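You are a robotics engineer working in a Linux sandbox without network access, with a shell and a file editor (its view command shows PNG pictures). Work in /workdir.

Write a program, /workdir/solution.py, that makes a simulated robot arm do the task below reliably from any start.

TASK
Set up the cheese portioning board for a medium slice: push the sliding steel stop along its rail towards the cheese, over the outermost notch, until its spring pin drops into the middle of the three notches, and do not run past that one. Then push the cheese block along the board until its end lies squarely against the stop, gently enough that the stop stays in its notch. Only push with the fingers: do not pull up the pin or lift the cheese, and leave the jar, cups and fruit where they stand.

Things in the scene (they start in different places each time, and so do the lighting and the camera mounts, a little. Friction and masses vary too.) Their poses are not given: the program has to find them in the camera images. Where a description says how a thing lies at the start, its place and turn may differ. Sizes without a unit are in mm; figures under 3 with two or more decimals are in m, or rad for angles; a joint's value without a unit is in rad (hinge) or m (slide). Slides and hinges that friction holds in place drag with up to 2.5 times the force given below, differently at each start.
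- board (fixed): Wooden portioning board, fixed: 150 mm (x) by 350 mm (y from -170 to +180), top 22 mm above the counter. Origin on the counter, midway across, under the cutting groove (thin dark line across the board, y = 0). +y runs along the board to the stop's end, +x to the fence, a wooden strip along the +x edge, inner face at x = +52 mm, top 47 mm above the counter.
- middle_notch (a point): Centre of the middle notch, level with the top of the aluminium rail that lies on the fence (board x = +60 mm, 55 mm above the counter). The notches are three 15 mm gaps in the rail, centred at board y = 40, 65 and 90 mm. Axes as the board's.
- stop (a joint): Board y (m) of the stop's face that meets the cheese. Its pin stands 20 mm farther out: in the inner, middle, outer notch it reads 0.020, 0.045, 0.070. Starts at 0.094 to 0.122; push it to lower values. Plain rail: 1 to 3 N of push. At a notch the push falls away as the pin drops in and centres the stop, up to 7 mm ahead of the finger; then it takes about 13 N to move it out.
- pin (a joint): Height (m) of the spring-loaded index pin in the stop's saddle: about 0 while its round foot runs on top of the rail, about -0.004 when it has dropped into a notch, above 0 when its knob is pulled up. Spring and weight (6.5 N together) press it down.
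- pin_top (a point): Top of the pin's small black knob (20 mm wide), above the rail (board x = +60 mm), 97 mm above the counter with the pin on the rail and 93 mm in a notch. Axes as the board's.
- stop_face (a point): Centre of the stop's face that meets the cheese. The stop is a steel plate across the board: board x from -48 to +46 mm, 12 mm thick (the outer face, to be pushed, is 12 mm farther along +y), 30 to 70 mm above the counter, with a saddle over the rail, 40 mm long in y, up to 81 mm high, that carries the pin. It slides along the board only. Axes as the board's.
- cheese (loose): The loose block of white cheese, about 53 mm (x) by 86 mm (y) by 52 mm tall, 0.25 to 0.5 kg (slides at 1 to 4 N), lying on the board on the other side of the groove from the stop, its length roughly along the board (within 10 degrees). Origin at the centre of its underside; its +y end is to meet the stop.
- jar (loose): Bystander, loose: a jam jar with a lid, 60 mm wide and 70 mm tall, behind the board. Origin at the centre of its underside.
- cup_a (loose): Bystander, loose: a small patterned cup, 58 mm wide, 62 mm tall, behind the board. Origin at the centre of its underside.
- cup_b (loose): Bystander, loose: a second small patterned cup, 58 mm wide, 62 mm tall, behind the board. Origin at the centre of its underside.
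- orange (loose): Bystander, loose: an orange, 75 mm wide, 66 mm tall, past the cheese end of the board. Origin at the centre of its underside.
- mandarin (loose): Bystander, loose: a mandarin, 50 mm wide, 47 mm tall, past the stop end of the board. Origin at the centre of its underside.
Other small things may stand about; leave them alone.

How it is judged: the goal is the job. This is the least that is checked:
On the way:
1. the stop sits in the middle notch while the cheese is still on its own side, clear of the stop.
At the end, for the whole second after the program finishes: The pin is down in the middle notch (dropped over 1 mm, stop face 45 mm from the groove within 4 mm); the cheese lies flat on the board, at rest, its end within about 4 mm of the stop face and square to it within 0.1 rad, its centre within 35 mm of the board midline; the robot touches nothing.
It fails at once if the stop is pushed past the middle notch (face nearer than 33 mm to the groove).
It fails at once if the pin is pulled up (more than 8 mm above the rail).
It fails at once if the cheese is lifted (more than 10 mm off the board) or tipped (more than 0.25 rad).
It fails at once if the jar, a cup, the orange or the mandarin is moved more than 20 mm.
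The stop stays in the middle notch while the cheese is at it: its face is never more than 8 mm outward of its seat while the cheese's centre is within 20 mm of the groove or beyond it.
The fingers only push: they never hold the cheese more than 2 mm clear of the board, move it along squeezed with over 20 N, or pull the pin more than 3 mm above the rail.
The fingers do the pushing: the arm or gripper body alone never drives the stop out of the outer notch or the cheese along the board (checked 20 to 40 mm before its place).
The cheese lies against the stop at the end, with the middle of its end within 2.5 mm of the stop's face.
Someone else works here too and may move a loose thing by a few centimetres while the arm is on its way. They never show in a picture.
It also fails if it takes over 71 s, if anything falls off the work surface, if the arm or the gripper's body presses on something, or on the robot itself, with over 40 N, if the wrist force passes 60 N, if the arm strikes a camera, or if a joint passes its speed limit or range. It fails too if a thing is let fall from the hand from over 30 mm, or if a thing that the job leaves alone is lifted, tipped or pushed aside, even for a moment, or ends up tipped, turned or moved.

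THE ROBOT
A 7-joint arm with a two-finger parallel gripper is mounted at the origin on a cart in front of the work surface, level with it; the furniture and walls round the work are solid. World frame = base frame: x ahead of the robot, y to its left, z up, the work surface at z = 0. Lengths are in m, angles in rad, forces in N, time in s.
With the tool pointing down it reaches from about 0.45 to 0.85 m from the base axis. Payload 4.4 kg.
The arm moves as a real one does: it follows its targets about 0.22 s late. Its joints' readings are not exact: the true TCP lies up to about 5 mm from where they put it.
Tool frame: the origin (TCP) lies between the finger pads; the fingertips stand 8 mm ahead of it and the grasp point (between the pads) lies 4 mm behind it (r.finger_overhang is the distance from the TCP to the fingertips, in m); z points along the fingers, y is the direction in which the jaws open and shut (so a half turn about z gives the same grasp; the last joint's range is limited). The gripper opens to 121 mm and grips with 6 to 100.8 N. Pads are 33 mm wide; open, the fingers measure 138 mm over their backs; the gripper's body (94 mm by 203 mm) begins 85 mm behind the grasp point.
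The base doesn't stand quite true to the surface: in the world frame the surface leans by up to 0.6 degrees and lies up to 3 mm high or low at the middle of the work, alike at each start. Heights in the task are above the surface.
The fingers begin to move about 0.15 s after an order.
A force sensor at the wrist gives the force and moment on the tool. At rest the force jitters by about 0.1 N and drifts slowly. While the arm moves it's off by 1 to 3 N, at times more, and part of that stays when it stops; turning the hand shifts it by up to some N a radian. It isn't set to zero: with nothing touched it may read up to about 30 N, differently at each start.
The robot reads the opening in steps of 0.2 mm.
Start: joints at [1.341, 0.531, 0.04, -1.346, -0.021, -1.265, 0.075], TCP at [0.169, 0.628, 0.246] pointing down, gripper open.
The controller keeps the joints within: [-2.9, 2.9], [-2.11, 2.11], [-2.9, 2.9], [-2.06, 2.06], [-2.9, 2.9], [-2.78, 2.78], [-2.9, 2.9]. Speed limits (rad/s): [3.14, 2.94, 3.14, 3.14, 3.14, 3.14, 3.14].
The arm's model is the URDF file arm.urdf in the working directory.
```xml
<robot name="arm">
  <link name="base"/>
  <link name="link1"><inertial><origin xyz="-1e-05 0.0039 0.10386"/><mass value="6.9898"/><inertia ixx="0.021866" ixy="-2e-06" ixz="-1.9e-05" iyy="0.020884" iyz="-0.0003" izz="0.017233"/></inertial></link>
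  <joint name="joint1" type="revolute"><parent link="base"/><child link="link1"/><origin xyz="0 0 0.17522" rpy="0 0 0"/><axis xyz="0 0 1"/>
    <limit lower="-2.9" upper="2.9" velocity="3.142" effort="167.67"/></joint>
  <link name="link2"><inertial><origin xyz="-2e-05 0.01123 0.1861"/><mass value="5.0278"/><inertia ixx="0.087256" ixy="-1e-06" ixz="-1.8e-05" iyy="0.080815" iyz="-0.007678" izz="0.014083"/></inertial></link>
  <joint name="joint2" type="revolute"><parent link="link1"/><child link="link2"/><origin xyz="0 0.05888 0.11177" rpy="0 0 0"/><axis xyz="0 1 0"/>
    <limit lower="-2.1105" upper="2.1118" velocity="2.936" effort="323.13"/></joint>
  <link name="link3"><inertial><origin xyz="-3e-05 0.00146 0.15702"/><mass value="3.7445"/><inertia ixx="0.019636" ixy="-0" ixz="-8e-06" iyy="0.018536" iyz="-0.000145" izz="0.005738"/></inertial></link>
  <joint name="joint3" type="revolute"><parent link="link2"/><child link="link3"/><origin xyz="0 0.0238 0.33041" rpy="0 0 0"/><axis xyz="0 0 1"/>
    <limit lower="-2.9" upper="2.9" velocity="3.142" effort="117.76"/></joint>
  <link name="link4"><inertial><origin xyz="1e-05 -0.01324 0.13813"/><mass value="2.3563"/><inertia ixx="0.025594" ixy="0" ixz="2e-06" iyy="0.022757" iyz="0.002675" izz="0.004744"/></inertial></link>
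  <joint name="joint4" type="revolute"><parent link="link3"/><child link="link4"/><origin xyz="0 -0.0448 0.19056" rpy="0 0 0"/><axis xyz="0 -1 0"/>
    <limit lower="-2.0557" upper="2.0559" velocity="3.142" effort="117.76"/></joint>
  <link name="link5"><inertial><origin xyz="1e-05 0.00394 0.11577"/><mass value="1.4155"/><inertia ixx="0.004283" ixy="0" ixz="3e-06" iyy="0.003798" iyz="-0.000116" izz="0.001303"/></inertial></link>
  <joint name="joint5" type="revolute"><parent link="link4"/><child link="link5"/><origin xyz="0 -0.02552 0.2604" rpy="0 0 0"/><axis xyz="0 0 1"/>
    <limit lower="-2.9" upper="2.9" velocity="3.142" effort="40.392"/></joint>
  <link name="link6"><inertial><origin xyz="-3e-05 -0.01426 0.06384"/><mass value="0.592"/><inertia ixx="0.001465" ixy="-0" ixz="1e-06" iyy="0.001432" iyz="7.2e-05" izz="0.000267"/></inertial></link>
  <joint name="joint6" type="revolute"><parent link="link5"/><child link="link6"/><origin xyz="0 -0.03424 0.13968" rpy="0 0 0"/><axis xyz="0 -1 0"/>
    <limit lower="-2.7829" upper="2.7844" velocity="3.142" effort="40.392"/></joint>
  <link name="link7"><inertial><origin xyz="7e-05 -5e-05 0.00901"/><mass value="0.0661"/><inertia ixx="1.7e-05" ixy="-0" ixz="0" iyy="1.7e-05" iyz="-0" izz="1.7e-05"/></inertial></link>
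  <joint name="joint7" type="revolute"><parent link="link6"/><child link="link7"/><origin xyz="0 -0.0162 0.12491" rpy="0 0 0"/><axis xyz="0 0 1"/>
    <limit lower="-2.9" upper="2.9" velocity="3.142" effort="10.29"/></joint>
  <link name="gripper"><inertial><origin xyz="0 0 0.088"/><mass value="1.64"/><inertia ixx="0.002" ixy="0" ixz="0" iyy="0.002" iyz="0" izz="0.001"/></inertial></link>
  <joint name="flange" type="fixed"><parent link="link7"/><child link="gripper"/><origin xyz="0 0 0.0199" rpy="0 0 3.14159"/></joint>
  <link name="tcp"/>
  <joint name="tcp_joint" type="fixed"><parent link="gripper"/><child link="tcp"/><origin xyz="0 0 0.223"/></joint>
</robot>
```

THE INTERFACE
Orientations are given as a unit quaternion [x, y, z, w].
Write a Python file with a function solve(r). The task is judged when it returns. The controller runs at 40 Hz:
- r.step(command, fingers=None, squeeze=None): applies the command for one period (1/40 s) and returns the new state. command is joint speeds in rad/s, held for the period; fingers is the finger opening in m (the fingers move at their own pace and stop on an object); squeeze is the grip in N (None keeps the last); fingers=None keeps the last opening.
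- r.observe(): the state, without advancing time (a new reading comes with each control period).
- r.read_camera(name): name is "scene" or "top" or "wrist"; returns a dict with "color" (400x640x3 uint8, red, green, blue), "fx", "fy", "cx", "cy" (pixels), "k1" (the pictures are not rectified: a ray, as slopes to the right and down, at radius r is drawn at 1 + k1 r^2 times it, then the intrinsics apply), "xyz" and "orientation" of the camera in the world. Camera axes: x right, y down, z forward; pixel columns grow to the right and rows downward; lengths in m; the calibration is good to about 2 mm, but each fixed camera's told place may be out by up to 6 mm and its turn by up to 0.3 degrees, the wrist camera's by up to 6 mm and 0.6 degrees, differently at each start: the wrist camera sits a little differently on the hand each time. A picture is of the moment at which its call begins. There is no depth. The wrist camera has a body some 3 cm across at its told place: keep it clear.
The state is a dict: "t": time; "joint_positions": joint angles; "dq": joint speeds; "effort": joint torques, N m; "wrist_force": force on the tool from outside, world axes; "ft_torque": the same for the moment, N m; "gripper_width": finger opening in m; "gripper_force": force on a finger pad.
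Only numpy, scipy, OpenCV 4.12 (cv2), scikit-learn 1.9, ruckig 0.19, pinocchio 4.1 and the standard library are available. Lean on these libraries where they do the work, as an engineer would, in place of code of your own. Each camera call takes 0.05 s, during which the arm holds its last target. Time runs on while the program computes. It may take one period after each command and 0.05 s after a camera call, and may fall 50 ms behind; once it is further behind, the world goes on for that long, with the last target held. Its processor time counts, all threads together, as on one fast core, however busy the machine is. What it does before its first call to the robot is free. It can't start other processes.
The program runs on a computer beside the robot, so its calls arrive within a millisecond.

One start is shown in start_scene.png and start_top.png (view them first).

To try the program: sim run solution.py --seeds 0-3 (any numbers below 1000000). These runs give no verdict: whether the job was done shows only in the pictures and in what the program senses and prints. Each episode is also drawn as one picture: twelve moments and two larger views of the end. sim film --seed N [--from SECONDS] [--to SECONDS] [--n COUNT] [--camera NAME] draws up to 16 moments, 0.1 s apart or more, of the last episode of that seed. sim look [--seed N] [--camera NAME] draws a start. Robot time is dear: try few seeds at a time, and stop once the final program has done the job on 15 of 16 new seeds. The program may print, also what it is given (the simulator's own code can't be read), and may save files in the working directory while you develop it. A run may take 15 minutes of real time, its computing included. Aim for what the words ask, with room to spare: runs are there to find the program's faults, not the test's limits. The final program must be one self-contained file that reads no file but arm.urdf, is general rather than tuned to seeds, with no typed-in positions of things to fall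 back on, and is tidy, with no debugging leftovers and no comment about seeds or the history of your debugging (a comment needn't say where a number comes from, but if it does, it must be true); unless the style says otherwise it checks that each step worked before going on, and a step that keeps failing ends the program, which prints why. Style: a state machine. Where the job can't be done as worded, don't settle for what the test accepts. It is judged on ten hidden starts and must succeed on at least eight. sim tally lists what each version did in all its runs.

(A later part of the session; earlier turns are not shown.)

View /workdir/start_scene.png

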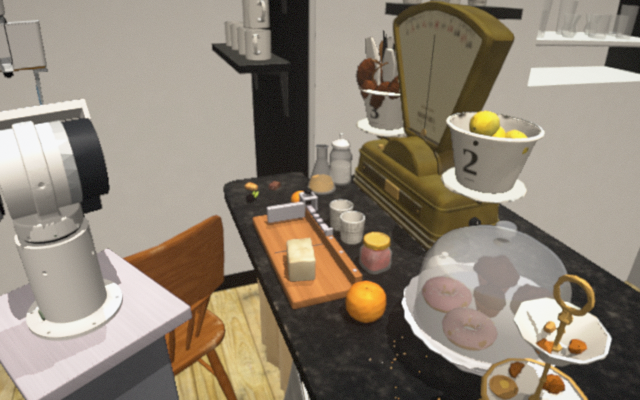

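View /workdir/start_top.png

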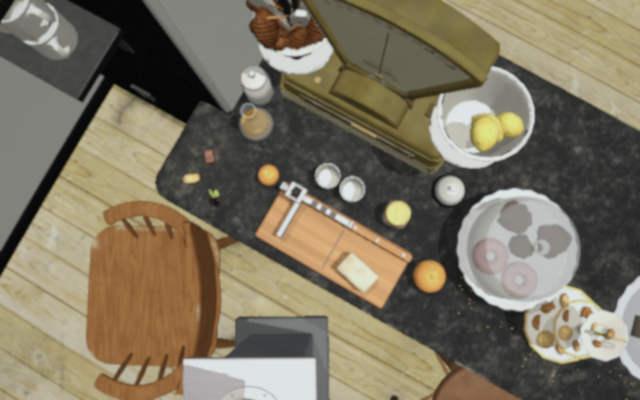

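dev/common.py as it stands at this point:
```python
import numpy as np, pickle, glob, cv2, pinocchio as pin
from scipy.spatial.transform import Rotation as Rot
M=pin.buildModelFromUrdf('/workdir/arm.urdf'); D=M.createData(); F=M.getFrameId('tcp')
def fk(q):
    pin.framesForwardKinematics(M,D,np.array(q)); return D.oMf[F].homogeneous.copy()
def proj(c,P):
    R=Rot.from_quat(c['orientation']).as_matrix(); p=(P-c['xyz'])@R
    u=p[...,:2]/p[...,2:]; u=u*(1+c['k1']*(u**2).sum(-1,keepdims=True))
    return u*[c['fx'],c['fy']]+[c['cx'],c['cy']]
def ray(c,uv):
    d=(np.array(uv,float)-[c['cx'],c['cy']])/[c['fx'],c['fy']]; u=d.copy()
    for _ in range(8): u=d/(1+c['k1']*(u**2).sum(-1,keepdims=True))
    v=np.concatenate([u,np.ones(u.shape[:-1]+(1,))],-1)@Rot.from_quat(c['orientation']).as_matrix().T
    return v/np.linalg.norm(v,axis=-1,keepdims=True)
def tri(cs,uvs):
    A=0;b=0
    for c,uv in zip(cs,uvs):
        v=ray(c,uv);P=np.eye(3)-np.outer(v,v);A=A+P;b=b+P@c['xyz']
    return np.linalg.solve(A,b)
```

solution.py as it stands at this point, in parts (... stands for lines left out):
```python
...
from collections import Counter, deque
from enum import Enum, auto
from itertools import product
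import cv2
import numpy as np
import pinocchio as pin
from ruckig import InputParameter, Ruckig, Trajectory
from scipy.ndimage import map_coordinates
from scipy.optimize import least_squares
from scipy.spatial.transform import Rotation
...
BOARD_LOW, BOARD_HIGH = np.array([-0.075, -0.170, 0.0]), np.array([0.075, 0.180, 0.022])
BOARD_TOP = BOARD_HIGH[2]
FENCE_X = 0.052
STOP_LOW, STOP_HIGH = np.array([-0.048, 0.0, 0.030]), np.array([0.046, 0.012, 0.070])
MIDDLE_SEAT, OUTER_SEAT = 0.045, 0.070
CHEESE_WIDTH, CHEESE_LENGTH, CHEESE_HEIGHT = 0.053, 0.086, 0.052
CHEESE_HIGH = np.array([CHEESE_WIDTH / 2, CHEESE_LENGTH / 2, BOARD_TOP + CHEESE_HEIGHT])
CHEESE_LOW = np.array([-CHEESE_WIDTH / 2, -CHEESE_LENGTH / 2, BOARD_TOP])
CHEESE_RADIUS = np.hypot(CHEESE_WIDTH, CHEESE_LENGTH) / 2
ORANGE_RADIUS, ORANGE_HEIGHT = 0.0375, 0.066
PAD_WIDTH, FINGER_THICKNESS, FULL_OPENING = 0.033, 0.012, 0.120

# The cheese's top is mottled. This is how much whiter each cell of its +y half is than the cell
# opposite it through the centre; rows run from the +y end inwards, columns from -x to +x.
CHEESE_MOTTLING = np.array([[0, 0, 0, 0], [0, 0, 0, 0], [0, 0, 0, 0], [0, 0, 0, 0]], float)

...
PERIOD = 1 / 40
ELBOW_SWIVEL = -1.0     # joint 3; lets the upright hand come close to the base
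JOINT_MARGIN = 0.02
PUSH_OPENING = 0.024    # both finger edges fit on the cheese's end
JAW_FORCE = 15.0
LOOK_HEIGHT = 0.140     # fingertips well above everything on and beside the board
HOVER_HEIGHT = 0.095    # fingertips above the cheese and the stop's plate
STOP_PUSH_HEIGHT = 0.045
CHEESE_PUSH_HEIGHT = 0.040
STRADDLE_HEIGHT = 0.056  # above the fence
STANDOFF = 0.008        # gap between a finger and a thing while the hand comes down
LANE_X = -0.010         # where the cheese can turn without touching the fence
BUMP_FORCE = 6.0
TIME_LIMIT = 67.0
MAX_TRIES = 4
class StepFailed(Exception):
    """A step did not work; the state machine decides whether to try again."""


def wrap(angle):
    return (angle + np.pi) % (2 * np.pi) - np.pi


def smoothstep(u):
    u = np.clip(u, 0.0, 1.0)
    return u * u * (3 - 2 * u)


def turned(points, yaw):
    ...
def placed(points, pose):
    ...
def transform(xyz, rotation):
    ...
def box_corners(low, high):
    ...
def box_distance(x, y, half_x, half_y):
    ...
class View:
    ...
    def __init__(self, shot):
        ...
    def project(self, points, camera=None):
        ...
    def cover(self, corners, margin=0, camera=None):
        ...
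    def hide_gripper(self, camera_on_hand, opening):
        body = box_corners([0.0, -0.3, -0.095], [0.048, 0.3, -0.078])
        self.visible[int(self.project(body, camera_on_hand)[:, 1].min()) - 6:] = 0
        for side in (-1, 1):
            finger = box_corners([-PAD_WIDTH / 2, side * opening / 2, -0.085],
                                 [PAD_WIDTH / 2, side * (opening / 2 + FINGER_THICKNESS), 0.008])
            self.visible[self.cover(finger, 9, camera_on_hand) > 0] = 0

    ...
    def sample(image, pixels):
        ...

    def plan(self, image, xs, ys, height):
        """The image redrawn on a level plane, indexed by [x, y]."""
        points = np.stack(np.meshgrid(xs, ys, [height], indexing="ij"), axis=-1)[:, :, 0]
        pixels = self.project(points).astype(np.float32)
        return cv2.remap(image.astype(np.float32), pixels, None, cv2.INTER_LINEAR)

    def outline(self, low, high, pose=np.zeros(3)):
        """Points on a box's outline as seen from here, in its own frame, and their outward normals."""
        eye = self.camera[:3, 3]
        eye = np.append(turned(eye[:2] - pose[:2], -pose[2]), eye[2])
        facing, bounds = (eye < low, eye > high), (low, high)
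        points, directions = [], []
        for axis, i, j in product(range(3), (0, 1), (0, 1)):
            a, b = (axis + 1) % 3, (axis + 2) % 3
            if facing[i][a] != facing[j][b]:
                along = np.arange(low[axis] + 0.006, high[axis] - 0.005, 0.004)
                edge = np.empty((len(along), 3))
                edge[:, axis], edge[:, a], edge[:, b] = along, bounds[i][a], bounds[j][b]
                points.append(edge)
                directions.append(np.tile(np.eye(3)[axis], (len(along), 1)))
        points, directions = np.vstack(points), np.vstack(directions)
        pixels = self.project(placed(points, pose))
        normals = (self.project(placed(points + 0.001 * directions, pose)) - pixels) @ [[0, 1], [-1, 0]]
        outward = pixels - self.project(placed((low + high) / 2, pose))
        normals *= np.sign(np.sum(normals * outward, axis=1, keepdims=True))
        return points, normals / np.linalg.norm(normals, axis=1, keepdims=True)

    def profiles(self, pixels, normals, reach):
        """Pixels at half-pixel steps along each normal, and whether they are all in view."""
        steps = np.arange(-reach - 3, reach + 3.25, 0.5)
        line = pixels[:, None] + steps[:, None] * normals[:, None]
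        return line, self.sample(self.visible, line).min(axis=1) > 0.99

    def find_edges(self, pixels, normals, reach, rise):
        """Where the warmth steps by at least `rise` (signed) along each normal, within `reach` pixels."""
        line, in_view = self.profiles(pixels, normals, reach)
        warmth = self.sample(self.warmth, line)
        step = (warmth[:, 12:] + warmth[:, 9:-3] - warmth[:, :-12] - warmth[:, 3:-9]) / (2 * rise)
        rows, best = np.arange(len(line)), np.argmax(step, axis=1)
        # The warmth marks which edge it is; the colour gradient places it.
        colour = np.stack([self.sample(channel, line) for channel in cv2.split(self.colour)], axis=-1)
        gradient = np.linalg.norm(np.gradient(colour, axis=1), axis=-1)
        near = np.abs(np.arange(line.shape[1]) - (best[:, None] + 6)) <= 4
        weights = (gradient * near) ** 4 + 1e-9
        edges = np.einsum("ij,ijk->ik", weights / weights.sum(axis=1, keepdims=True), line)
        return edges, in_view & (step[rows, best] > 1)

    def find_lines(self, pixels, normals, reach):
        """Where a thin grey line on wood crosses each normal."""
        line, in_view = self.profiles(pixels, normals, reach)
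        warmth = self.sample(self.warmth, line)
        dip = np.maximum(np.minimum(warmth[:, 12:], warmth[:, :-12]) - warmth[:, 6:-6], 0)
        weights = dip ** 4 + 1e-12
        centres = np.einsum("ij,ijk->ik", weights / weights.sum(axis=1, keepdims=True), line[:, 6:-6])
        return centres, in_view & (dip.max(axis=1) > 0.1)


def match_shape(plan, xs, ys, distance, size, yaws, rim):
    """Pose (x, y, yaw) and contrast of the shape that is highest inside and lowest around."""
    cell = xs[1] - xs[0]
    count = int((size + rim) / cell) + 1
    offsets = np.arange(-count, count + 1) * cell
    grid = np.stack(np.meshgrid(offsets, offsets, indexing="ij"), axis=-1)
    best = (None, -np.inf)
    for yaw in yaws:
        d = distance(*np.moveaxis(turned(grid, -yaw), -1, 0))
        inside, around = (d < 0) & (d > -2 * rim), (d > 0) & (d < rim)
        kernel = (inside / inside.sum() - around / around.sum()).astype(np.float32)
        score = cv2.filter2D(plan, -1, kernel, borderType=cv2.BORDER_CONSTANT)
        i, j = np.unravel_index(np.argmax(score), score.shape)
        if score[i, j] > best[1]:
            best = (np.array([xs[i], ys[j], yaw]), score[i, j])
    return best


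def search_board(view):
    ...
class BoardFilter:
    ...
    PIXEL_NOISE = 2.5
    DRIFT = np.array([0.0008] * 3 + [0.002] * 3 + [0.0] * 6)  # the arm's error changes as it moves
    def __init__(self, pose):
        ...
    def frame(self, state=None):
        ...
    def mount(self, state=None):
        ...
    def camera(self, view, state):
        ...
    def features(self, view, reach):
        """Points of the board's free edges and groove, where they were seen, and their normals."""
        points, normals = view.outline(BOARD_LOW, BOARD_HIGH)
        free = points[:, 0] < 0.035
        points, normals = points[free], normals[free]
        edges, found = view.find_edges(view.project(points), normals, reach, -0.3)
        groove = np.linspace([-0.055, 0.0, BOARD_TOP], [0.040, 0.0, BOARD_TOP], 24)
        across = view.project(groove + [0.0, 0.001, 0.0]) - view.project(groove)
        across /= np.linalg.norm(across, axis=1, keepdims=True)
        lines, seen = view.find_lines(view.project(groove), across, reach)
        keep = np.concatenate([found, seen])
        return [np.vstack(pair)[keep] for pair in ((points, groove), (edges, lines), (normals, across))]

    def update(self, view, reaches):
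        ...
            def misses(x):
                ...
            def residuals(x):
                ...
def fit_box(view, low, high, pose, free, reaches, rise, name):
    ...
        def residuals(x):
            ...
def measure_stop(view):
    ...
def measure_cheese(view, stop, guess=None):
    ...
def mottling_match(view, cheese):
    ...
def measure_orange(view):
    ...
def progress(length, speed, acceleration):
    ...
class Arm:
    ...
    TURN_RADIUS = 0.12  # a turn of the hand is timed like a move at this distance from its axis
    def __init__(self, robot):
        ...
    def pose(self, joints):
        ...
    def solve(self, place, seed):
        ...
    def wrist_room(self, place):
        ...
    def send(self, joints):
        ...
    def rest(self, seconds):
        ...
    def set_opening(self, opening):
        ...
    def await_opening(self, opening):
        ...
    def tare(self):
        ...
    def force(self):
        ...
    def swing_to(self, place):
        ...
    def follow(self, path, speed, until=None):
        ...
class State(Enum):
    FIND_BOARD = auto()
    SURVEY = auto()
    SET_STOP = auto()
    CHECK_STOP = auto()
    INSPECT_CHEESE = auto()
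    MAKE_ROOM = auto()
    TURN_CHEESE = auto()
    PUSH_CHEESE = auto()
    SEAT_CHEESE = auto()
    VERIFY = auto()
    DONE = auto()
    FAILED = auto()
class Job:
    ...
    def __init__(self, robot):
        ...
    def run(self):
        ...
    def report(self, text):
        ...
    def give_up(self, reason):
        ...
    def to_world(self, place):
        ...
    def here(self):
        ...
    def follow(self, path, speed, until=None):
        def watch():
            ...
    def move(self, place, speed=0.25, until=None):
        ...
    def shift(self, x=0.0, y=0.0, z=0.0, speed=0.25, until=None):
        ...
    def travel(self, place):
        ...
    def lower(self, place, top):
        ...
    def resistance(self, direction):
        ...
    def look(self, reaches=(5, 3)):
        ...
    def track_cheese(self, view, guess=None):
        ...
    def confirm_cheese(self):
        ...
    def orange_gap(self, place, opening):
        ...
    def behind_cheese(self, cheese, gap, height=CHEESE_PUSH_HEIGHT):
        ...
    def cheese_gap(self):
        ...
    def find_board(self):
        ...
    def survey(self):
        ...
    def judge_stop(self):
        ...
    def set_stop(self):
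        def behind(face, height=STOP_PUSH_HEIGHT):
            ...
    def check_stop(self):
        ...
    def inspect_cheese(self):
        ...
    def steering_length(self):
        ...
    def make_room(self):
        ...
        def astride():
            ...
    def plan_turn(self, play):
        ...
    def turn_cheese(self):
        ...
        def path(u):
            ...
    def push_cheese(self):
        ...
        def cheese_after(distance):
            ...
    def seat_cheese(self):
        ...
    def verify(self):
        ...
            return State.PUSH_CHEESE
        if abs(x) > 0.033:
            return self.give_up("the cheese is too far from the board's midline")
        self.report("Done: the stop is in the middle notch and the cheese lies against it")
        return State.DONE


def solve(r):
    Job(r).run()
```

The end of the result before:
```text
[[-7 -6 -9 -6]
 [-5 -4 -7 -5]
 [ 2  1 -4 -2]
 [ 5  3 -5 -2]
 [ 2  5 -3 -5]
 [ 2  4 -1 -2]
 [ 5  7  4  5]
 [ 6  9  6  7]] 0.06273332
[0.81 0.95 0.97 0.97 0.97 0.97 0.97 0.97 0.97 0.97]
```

```bash
cd /workdir; sed -i 's/^CHEESE_MOTTLING = .*/CHEESE_MOTTLING = np.array([[-7, -6, -9, -6], [-5, -4, -7, -5], [2, 1, -4, -2], [5, 3, -5, -2]], float)/' solution.py
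cat > dev/off0.py <<'E'
import sys,glob,pickle,time; sys.path.insert(0,'/workdir'); sys.path.insert(0,'/workdir/dev')
from solution import *
from common import fk
np.set_printoptions(precision=4,suppress=True,linewidth=200)
def draw(v,items):
    im=cv2.resize(v.shot['color'],None,fx=2,fy=2,interpolation=cv2.INTER_CUBIC).copy()
    im[cv2.resize(v.visible,None,fx=2,fy=2)==0]//=2
    for lo,hi,p in items:
        pts,_=v.outline(lo,hi,np.array(p,float))
        for u in v.project(placed(pts,np.array(p,float))): cv2.circle(im,tuple(np.round(u*2+.5).astype(int)),1,(255,0,255),-1)
    return im[:540,240:1040,::-1]
if __name__=='__main__':
  for f in sorted(glob.glob('dev/p0_*')):
    d=pickle.load(open(f,'rb'));t=time.process_time()
    v=View(d['top']);b=BoardFilter(search_board(v));b.update(v,(5,3));s=measure_stop(v);c=measure_cheese(v,s)
    print(b.state[:6],round(s,4),c,round(mottling_match(v,c),2),measure_orange(v),time.process_time()-t)
  B,out,log=pickle.load(open(sorted(glob.glob('dev/p1_*'))[-1],'rb'))
  b=BoardFilter([B[0,3],B[1,3],np.arctan2(B[1,0],B[0,0])]);ims=[]
  for i,(tag,st,cs) in enumerate(out[:8]):
    t=time.process_time();v=View(cs['wrist']);v.hide_gripper(np.linalg.solve(fk(st['joint_positions']),v.told@b.mount()),st['gripper_width'])
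    b.update(v,(20,8,3) if i==0 else (8,3));print(tag,b.state);it=[(BOARD_LOW,BOARD_HIGH,[0,0,0])]
    try: s=measure_stop(v);print('  stop',s);it.append((STOP_LOW,STOP_HIGH,[0,s,0]))
    except StepFailed as e: print(e)
    try: c=measure_cheese(v,.11);print('  cheese',c,mottling_match(v,c),measure_orange(v));it.append((CHEESE_LOW,CHEESE_HIGH,c))
    except StepFailed as e: print(e)
    print('  ',time.process_time()-t);ims.append(draw(v,it))
  cv2.imwrite('dev/v.png',np.vstack([np.hstack([ims[0],ims[1]]),np.hstack([ims[2],ims[4]]),np.hstack([ims[6],ims[7]])]))
E
python dev/off0.py
```

View /workdir/dev/v.png

```text
[ 0.4338 -0.1943 -0.0003 -0.4902 -0.     -0.0002] 0.1048 [-0.0248 -0.0844  0.1715] 0.97 [ 0.042 -0.236] 1.3965809450000002
[ 0.4448 -0.1887  0.0007 -0.607   0.0001  0.0002] 0.11 [-0.0159 -0.1084 -0.3259] 0.97 [ 0.042 -0.246] 1.15992251
[ 0.4437 -0.1484 -0.0002 -0.5775 -0.     -0.0003] 0.0993 [ 0.     -0.1036  0.0923] 0.98 [ 0.05 -0.24] 1.220477829
[ 0.4718 -0.1486  0.0001 -0.6464  0.      0.    ] 0.1096 [ 0.0115 -0.092   0.0901] 0.96 [ 0.04 -0.24] 1.0570595849999993
s0 [ 0.4393 -0.1939 -0.0006 -0.5963  0.0001 -0.0014 -0.0009  0.0002 -0.0007 -0.0001 -0.0018 -0.0007]
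too little of the stop is in the picture
the cheese is not on the board
   0.30022074399999976
Traceback (most recent call last):
  File "/workdir/dev/off0.py", line 21, in <module>
    b.update(v,(20,8,3) if i==0 else (8,3));print(tag,b.state);it=[(BOARD_LOW,BOARD_HIGH,[0,0,0])]
    ~~~~~~~~^^^^^^^^^^^^^^^^^^^^^^^^^^^^^^^
  File "/workdir/solution.py", line 273, in update
    raise StepFailed("too little of the board is in the picture")
solution.StepFailed: too little of the board is in the picture
```

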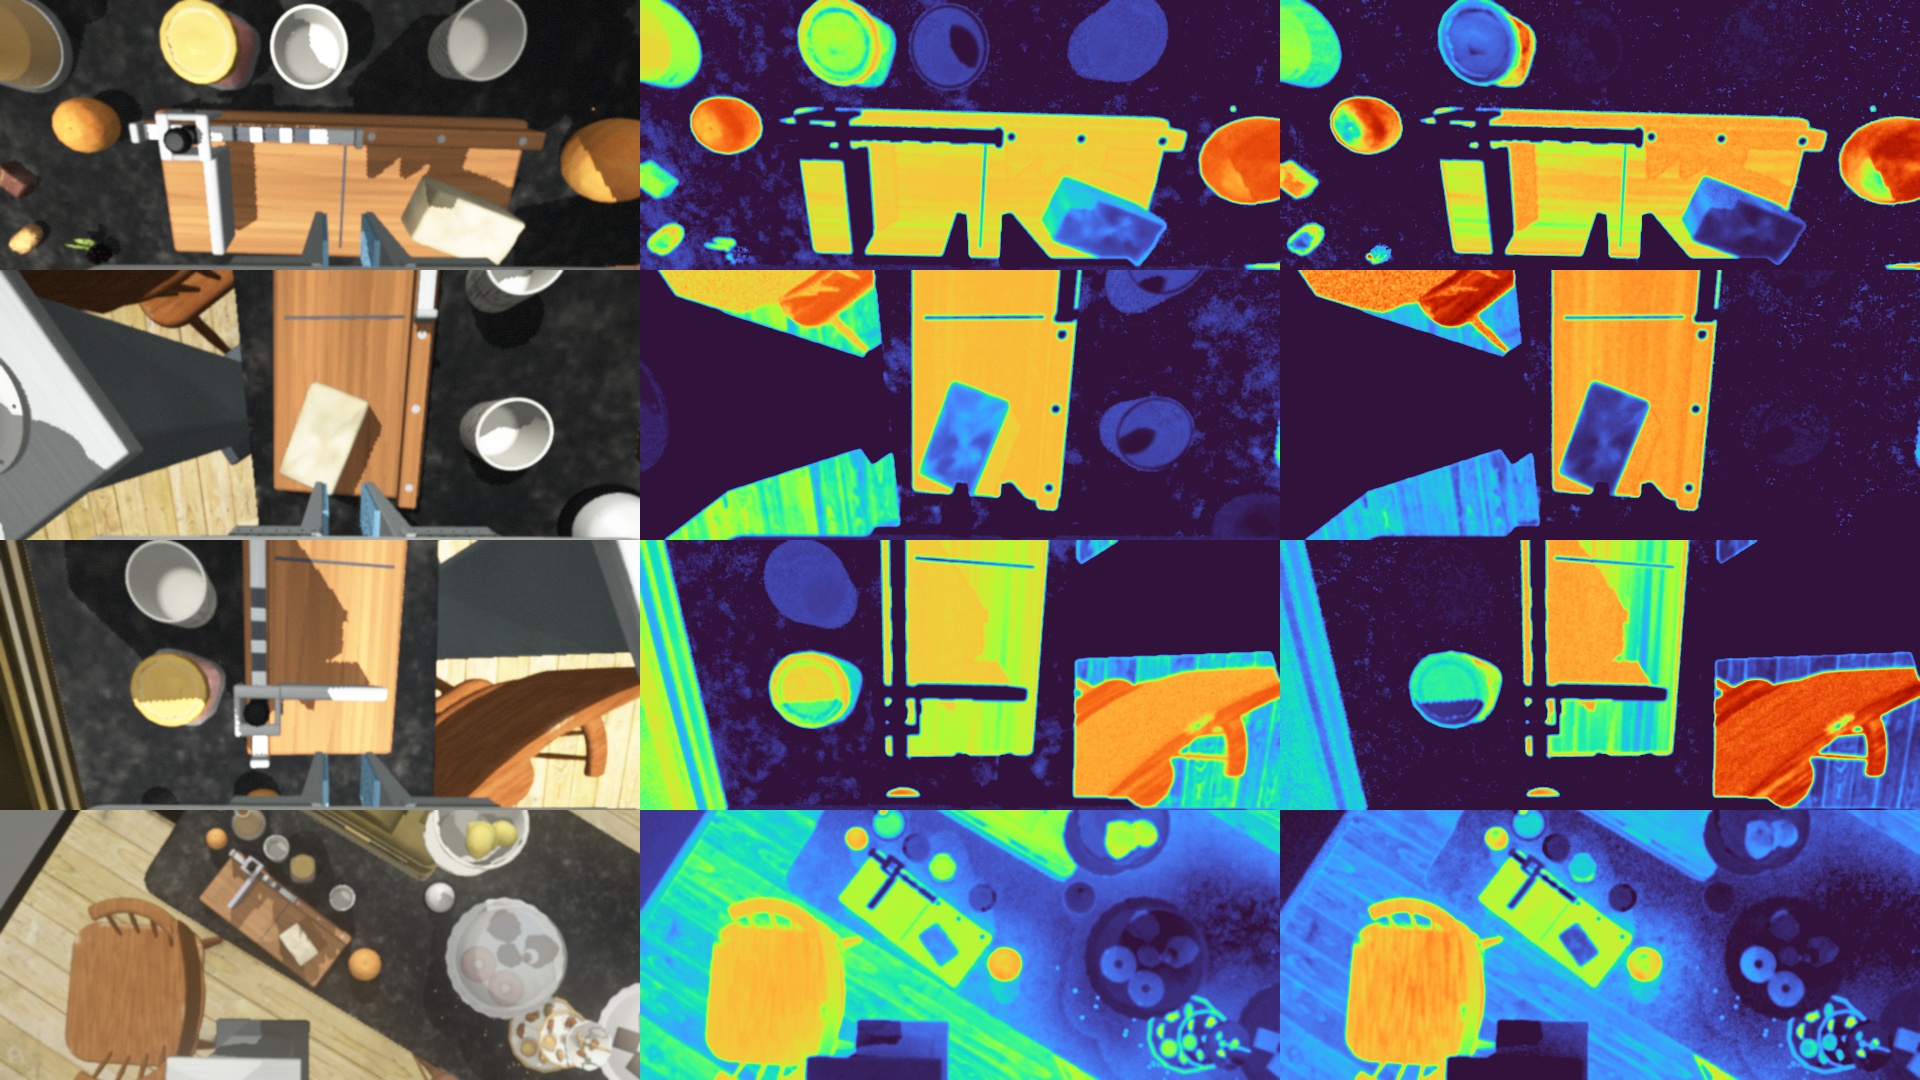

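```bash
cd /workdir; python - <<'E'
s=open('solution.py').read()
s=s.replace("body = box_corners([0.0, -0.3, -0.095], [0.048, 0.3, -0.078])","body = box_corners([0.0, -0.1, -0.095], [0.018, 0.1, -0.082])")
open('solution.py','w').write(s)
E
python dev/off0.py; cd dev; cat > i.py <<'E'
from common import *
B,out,log=pickle.load(open(sorted(glob.glob('p1_*'))[-1],'rb'))
ims=[]
for o in out[8:10]:
    c=o[2]['scene'];T=fk(o[1]['joint_positions']);im=cv2.resize(c['color'],None,fx=3,fy=3,interpolation=cv2.INTER_CUBIC)
    for x in (-.076,-.047,0,.018,.047):
        for y in (-.1015,):
            p=proj(c,np.array([[x,y,-.089,1],[x,y,-.15,1]])@T.T[:,:3])*3+1;cv2.line(im,*[tuple(a) for a in p.astype(int)],(255,0,0),1)
            p=proj(c,np.array([[x,-y,-.089,1],[x,-y,-.15,1]])@T.T[:,:3])*3+1;cv2.line(im,*[tuple(a) for a in p.astype(int)],(0,200,0),1)
    u,v=(proj(c,T[:3,3])*3).astype(int);ims.append(im[max(v-550,0):v+50,u-300:u+300][-550:])
c=out[0][2]['scene'];im=cv2.resize(c['color'],None,fx=2,fy=2,interpolation=cv2.INTER_CUBIC);a=np.linspace(0,6.3,80)
for z,r in ((.10,.137),(.137,.115),(.18,.10)):
    p=proj(c,np.c_[.394+r*np.cos(a),-.619+r*np.sin(a),a*0+z])*2+.5;cv2.polylines(im,[p.astype('i4')],False,(255,0,0))
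ims.append(im[250:800,680:1280])
cv2.imwrite('v2.png',np.hstack(ims)[...,::-1])
E
python i.py
```

View /workdir/dev/v.png

View /workdir/dev/v2.png

```text
[ 0.4338 -0.1943 -0.0003 -0.4902 -0.     -0.0002] 0.1048 [-0.0248 -0.0844  0.1715] 0.97 [ 0.042 -0.236] 1.357981741
[ 0.4448 -0.1887  0.0007 -0.607   0.0001  0.0002] 0.11 [-0.0159 -0.1084 -0.3259] 0.97 [ 0.042 -0.246] 1.2416510400000003
[ 0.4437 -0.1484 -0.0002 -0.5775 -0.     -0.0003] 0.0993 [ 0.     -0.1036  0.0923] 0.98 [ 0.05 -0.24] 1.3153773899999996
[ 0.4718 -0.1486  0.0001 -0.6464  0.      0.    ] 0.1096 [ 0.0115 -0.092   0.0901] 0.96 [ 0.04 -0.24] 1.397884759
s0 [ 0.434  -0.1895 -0.0008 -0.6185 -0.0003 -0.003  -0.0008 -0.0005 -0.0013  0.0006 -0.0021 -0.0029]
  stop 0.10937436563230973
  cheese [-0.0191 -0.1095 -0.3727] 0.9489461535663583 [ 0.044 -0.24 ]
   0.36360209600000015
s1 [ 0.4342 -0.1892 -0.0007 -0.6177 -0.0005 -0.004  -0.0008 -0.0005 -0.0012  0.0005 -0.0028 -0.0031]
  stop 0.10932374033321912
  cheese [-0.0196 -0.1095 -0.3443] 0.9367706810602255 [ 0.044 -0.238]
   0.31803185199999984
c0 [ 0.4374 -0.1892 -0.0008 -0.6165 -0.0002 -0.0042 -0.0023 -0.002  -0.0017  0.0022 -0.0034 -0.0037]
too little of the stop is in the picture
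  cheese [-0.0172 -0.1091 -0.3283] 0.9510482875233722 None
   0.2985255560000004
c1 [ 0.4369 -0.1903 -0.0005 -0.6166 -0.0002 -0.0035 -0.0021 -0.0025 -0.0017  0.0011 -0.0036 -0.0037]
  stop 0.10925590675819424
the cheese is not on the board
   0.23081386199999976
c2 [ 0.4363 -0.1912 -0.0009 -0.6162 -0.0004 -0.0049 -0.0022 -0.0024 -0.0017  0.0015 -0.0031 -0.0037]
  stop 0.10725959644617067
the cheese is not on the board
   0.20600344500000034
s2 [ 0.4371 -0.1912  0.     -0.6166 -0.0004 -0.0038 -0.0017 -0.0024 -0.0017  0.002  -0.0035 -0.0037]
too little of the stop is in the picture
  cheese [-0.0204 -0.1106 -0.3837] 0.9392777669999468 None
   0.28423206999999984
t0 [ 0.4379 -0.1922  0.0001 -0.617  -0.0002 -0.0038 -0.0013 -0.0021 -0.0016  0.0027 -0.0035 -0.0032]
  stop 0.1098626916782342
the cheese is not on the board
   0.22159613200000017
t1 [ 0.4383 -0.1923  0.     -0.618  -0.0003 -0.0038 -0.0012 -0.0024 -0.0016  0.002  -0.0038 -0.0034]
  stop 0.10933506346334475
the cheese is not on the board
   0.21375407500000065
```

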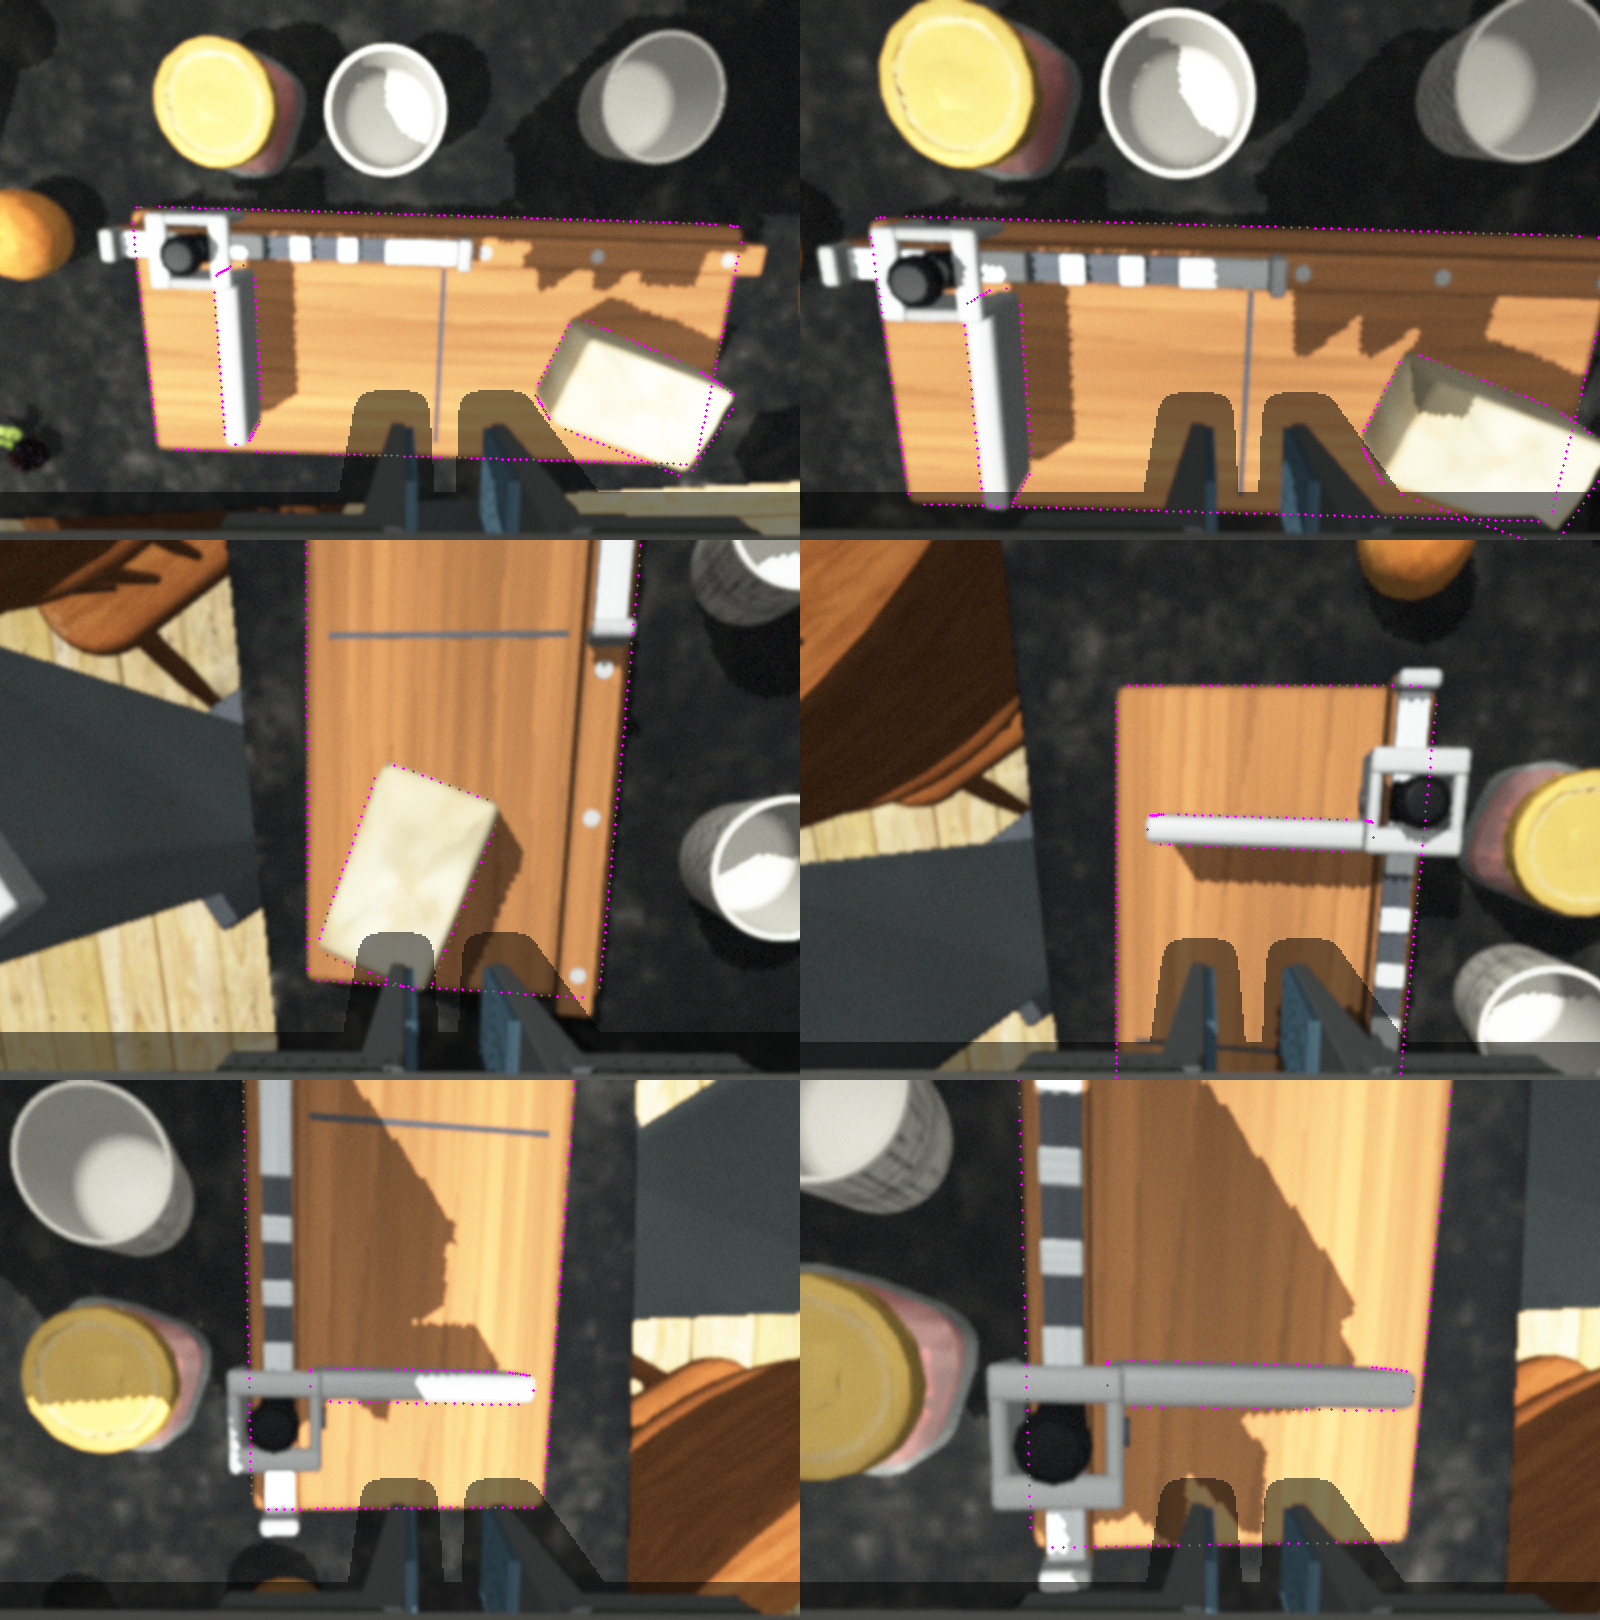

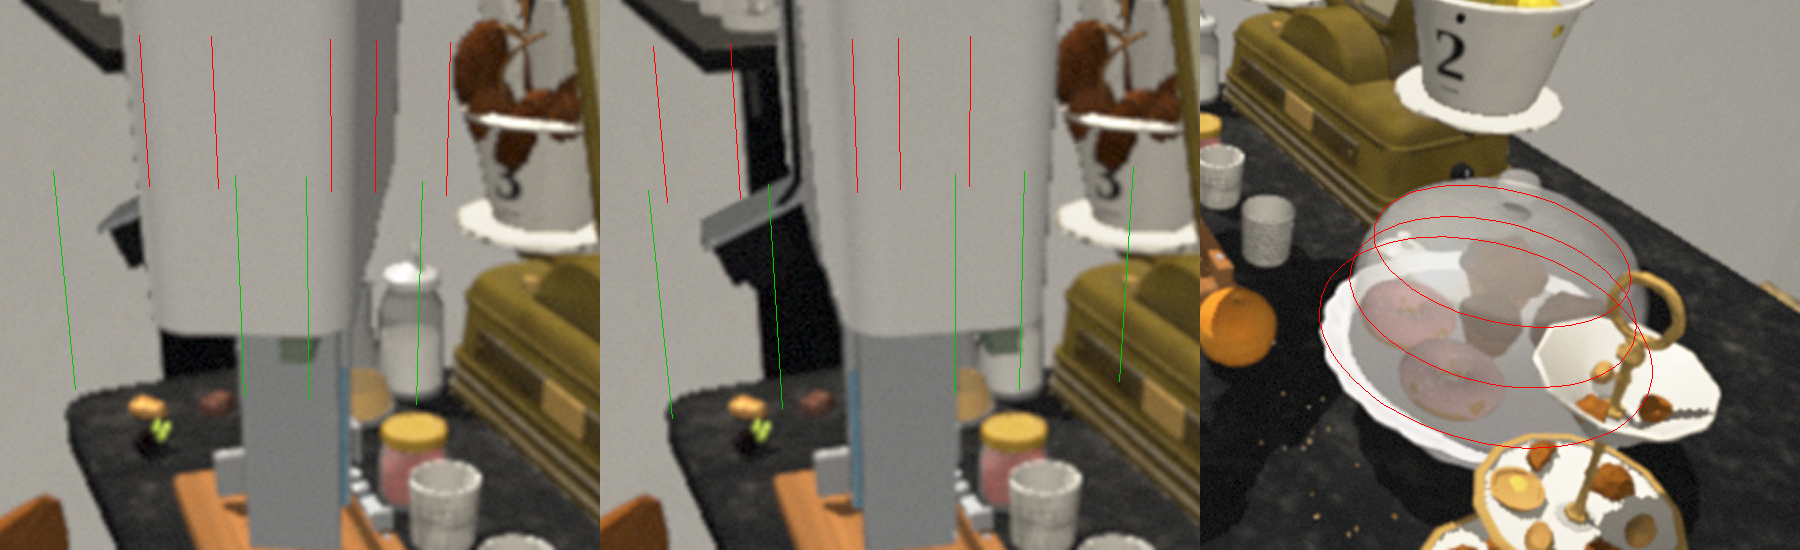

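```bash
cd /workdir; python - <<'E'
s=open('solution.py').read()
a=s.index("    def outline(self");b=s.index("def match_shape")
s=s[:a]+'''    def outline(self, low, high, pose=np.zeros(3)):
        """Points on a rounded box's outline as seen from here, in its own frame, and their image normals."""
        eye = self.camera[:3, 3]
        eye = np.append(turned(eye[:2] - pose[:2], -pose[2]), eye[2])
        bounds = (low + EDGE_RADIUS, high - EDGE_RADIUS)
        facing = (eye < bounds[0], eye > bounds[1])
        points, directions = [], []
        for axis, i, j in product(range(3), (0, 1), (0, 1)):
            a, b = (axis + 1) % 3, (axis + 2) % 3
            if facing[i][a] != facing[j][b]:
                along = np.arange(low[axis] + 0.006, high[axis] - 0.005, 0.004)
                edge = np.empty((len(along), 3))
                edge[:, axis], edge[:, a], edge[:, b] = along, bounds[i][a], bounds[j][b]
                points.append(edge)
                directions.append(np.tile(np.eye(3)[axis], (len(along), 1)))
        points, directions = np.vstack(points), np.vstack(directions)
        outward = unit(np.cross(directions, points - eye))
        outward *= np.sign(np.sum(outward * (points - (low + high) / 2), axis=1, keepdims=True))
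        points += EDGE_RADIUS * outward
        pixels = self.project(placed(points, pose))
        normals = unit(self.project(placed(points + 0.001 * directions, pose)) - pixels) @ [[0, 1], [-1, 0]]
        away = self.project(placed(points + 0.001 * outward, pose)) - pixels
        return points, normals * np.sign(np.sum(normals * away, axis=1, keepdims=True))

    def profiles(self, pixels, normals, reach):
        """Pixels at half-pixel steps along each normal, and the warmth there (NaN where hidden)."""
        steps = np.arange(-reach - 3, reach + 3.25, 0.5)
        line = pixels[:, None] + steps[:, None] * normals[:, None]
        return line, np.where(self.sample(self.visible, line) > 0.99, self.sample(self.warmth, line), np.nan)

    def find_edges(self, pixels, normals, reach, rise):
        """Where the warmth steps by at least `rise` (signed) along each normal, within `reach` pixels."""
        line, warmth = self.profiles(pixels, normals, reach)
        step = np.nan_to_num((warmth[:, 12:] + warmth[:, 9:-3] - warmth[:, :-12] - warmth[:, 3:-9]) / (2 * rise))
        # The warmth marks which edge it is; the colour gradient places it.
        colour = np.stack([self.sample(channel, line) for channel in cv2.split(self.colour)], axis=-1)
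        gradient = np.linalg.norm(np.gradient(colour, axis=1), axis=-1)
        near = np.abs(np.arange(line.shape[1]) - 6 - np.argmax(step, axis=1)[:, None]) <= 4
        return weighted_centre(line, (gradient * near) ** 4), step.max(axis=1) > 1

    def find_lines(self, pixels, normals, reach):
        """Where a thin grey line on wood crosses each normal."""
        line, warmth = self.profiles(pixels, normals, reach)
        dip = np.nan_to_num(np.minimum(warmth[:, 12:], warmth[:, :-12]) - warmth[:, 6:-6]).clip(0)
        return weighted_centre(line[:, 6:-6], dip ** 4), dip.max(axis=1) > 0.1


def weighted_centre(lines, weights):
    weights = weights + 1e-12
    return np.einsum("ij,ijk->ik", weights / weights.sum(axis=1, keepdims=True), lines)


'''+s[b:]
s=s.replace("def smoothstep(u):",'''def unit(vectors):
    return vectors / np.linalg.norm(vectors, axis=-1, keepdims=True)


def smoothstep(u):''')
s=s.replace('''        across = view.project(groove + [0.0, 0.001, 0.0]) - view.project(groove)
        across /= np.linalg.norm(across, axis=1, keepdims=True)
''','''        across = unit(view.project(groove + [0.0, 0.001, 0.0]) - view.project(groove))
''')
s=s.replace("ORANGE_RADIUS, ORANGE_HEIGHT =","EDGE_RADIUS = 0.003\nORANGE_RADIUS, ORANGE_HEIGHT =")
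s=s.replace("def solve(r):\n","def solve(r):\n    cv2.setNumThreads(1)\n")
open('solution.py','w').write(s)
E
python dev/off0.py | grep -v '^    '
cat > dev/mk.sh <<'E'
cd /workdir; cat solution.py > dev/rec.py; cat >> dev/rec.py <<'F'

import pickle, time
class Rec:
    def __init__(s,r): s.r=r;s.finger_overhang=r.finger_overhang;s.log=[];s.shots=[];s.job=None;s.last=None
    def observe(s): s.last=s.r.observe();return s.last
    def step(s,*a,**k):
        s.last=s.r.step(*a,**k);j=s.job
        if j is not None and j.board is not None and j.arm.place is not None:
            T=j.arm.pose(s.last['joint_positions']);p=np.linalg.solve(j.board.frame(),T[:,3])[:3]
            s.log.append((s.last,j.here(),p,j.board.frame()[:3,:3].T@(s.last['wrist_force']-j.arm.zero),s.tag))
        return s.last
    def read_camera(s,n):
        c=s.r.read_camera(n);s.shots.append((s.tag,n,s.last,c,None if s.job.cheese is None else s.job.cheese.copy()));return c
def solve(r):
    cv2.setNumThreads(1)
    R=Rec(r);j=Job(R);R.job=j
    def tagged(k,f):
        def g():
            R.tag=k.name;return f()
        return g
    j.states={k:(tagged(k,f),b) for k,(f,b) in j.states.items()}
    try: j.run()
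    finally:
        name='dev/r_%s.pkl'%(('%.4f'%R.shots[0][3]['xyz'][0])[2:]+('%.4f'%R.shots[0][3]['xyz'][1])[3:])
        print(name,np.round(j.board.state*1000,1) if j.board else None)
        R.tag='END'
        for n in('top','scene'): R.read_camera(n)
        pickle.dump((R.log,R.shots),open(name,'wb'))
F
E
sh dev/mk.sh; sim run dev/rec.py --seeds 0
```

```text
[ 0.4337 -0.1943  0.0002 -0.4903 -0.     -0.0002] 0.1045 [-0.0249 -0.0841  0.1815] 0.97 [ 0.042 -0.236] 1.147887836
[ 0.4447 -0.1888  0.0011 -0.607   0.0001  0.0003] 0.1098 [-0.0161 -0.1084 -0.3307] 0.98 [ 0.042 -0.246] 1.184913141
[ 0.4436 -0.1485  0.0002 -0.5775  0.     -0.0001] 0.0991 [-0.0001 -0.1034  0.0864] 0.98 [ 0.05 -0.24] 1.1015192299999996
[ 0.4716 -0.1487  0.0006 -0.6464  0.0001  0.0002] 0.1094 [ 0.0114 -0.0918  0.0706] 0.97 [ 0.04 -0.24] 1.3644680519999994
s0 [ 0.4342 -0.1894  0.0001 -0.6181 -0.0002 -0.0032 -0.0008 -0.0009 -0.0002  0.001  -0.0022 -0.003 ]
  stop 0.1087536076689543
  cheese [-0.0178 -0.1085 -0.3827] 0.9499576899432797 [ 0.044 -0.238]
   0.2943260050000003
s1 [ 0.4344 -0.1891  0.0002 -0.6171 -0.0005 -0.0043 -0.0008 -0.0009 -0.0001  0.0008 -0.003  -0.0031]
  stop 0.10867945935248784
  cheese [-0.0183 -0.1081 -0.3453] 0.9341979897999053 [ 0.044 -0.236]
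   0.31067266999999976
c0 [ 0.4372 -0.1894  0.     -0.6164 -0.0004 -0.0042 -0.002  -0.0023 -0.0006  0.0025 -0.0035 -0.0037]
too little of the stop is in the picture
  cheese [-0.0172 -0.1087 -0.3321] 0.9538464626371388 None
   0.27970312700000033
c1 [ 0.4369 -0.1902  0.0002 -0.6166 -0.0005 -0.0036 -0.0018 -0.0027 -0.0006  0.0017 -0.0037 -0.0037]
  stop 0.10790826581395194
the cheese is not on the board
   0.2071751940000004
c2 [ 0.4363 -0.1909 -0.0001 -0.6163 -0.0006 -0.005  -0.0019 -0.0026 -0.0006  0.0022 -0.0033 -0.0036]
  stop 0.10724102374093511
the cheese is not on the board
   0.20117146399999974
s2 [ 0.4371 -0.1909  0.0006 -0.6163 -0.0009 -0.0052 -0.0014 -0.0027 -0.0006  0.0024 -0.0038 -0.0037]
too little of the stop is in the picture
  cheese [-0.0179 -0.1089 -0.3228] 0.9724403744735617 None
   0.23557180999999972
t0 [ 0.4375 -0.1917  0.0007 -0.6171 -0.0004 -0.0053 -0.001  -0.0024 -0.0005  0.0033 -0.0039 -0.0034]
  stop 0.1092250356159183
the cheese is not on the board
   0.2056035490000001
t1 [ 0.4378 -0.1918  0.0006 -0.6179 -0.0005 -0.0053 -0.001  -0.0026 -0.0006  0.0027 -0.0042 -0.0035]
  stop 0.10879238605682408
the cheese is not on the board
   0.20305982500000042
seed 0: ran (33.12 s, 0.55 s of it while the program computed)
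  peaks (forces smoothed over 0.04 s; joint_speed as a share of its limit): {'wrist_N': 21.25, 'joint_speed': 0.69}
  printed:
      0.0 s  board found; cheese turned 4 deg (mottling match 0.97)
      2.6 s  stop at 107.9 mm
     14.9 s  stop at 45.0 mm
     17.9 s  cheese at x 9.9, y -92.1 mm, turned 1.2 deg
     26.7 s  cheese 12.1 mm from the stop, turned 0.5 deg
     31.7 s  stop at 44.7 mm; cheese -0.6 mm from it, at x 8.8 mm, turned -0.1 deg
     31.7 s  Done: the stop is in the middle notch and the cheese lies against it
    dev/r_38121651.pkl [ 4.646e+02 -1.487e+02  1.600e+00 -6.511e+02 -1.300e+00 -2.300e+00
     -1.800e+00 -2.400e+00  5.000e-01  2.700e+00  4.200e+00  4.200e+00]
seed 0 drawn, picture: /workdir/pics/film_6_0.png
1 run
```

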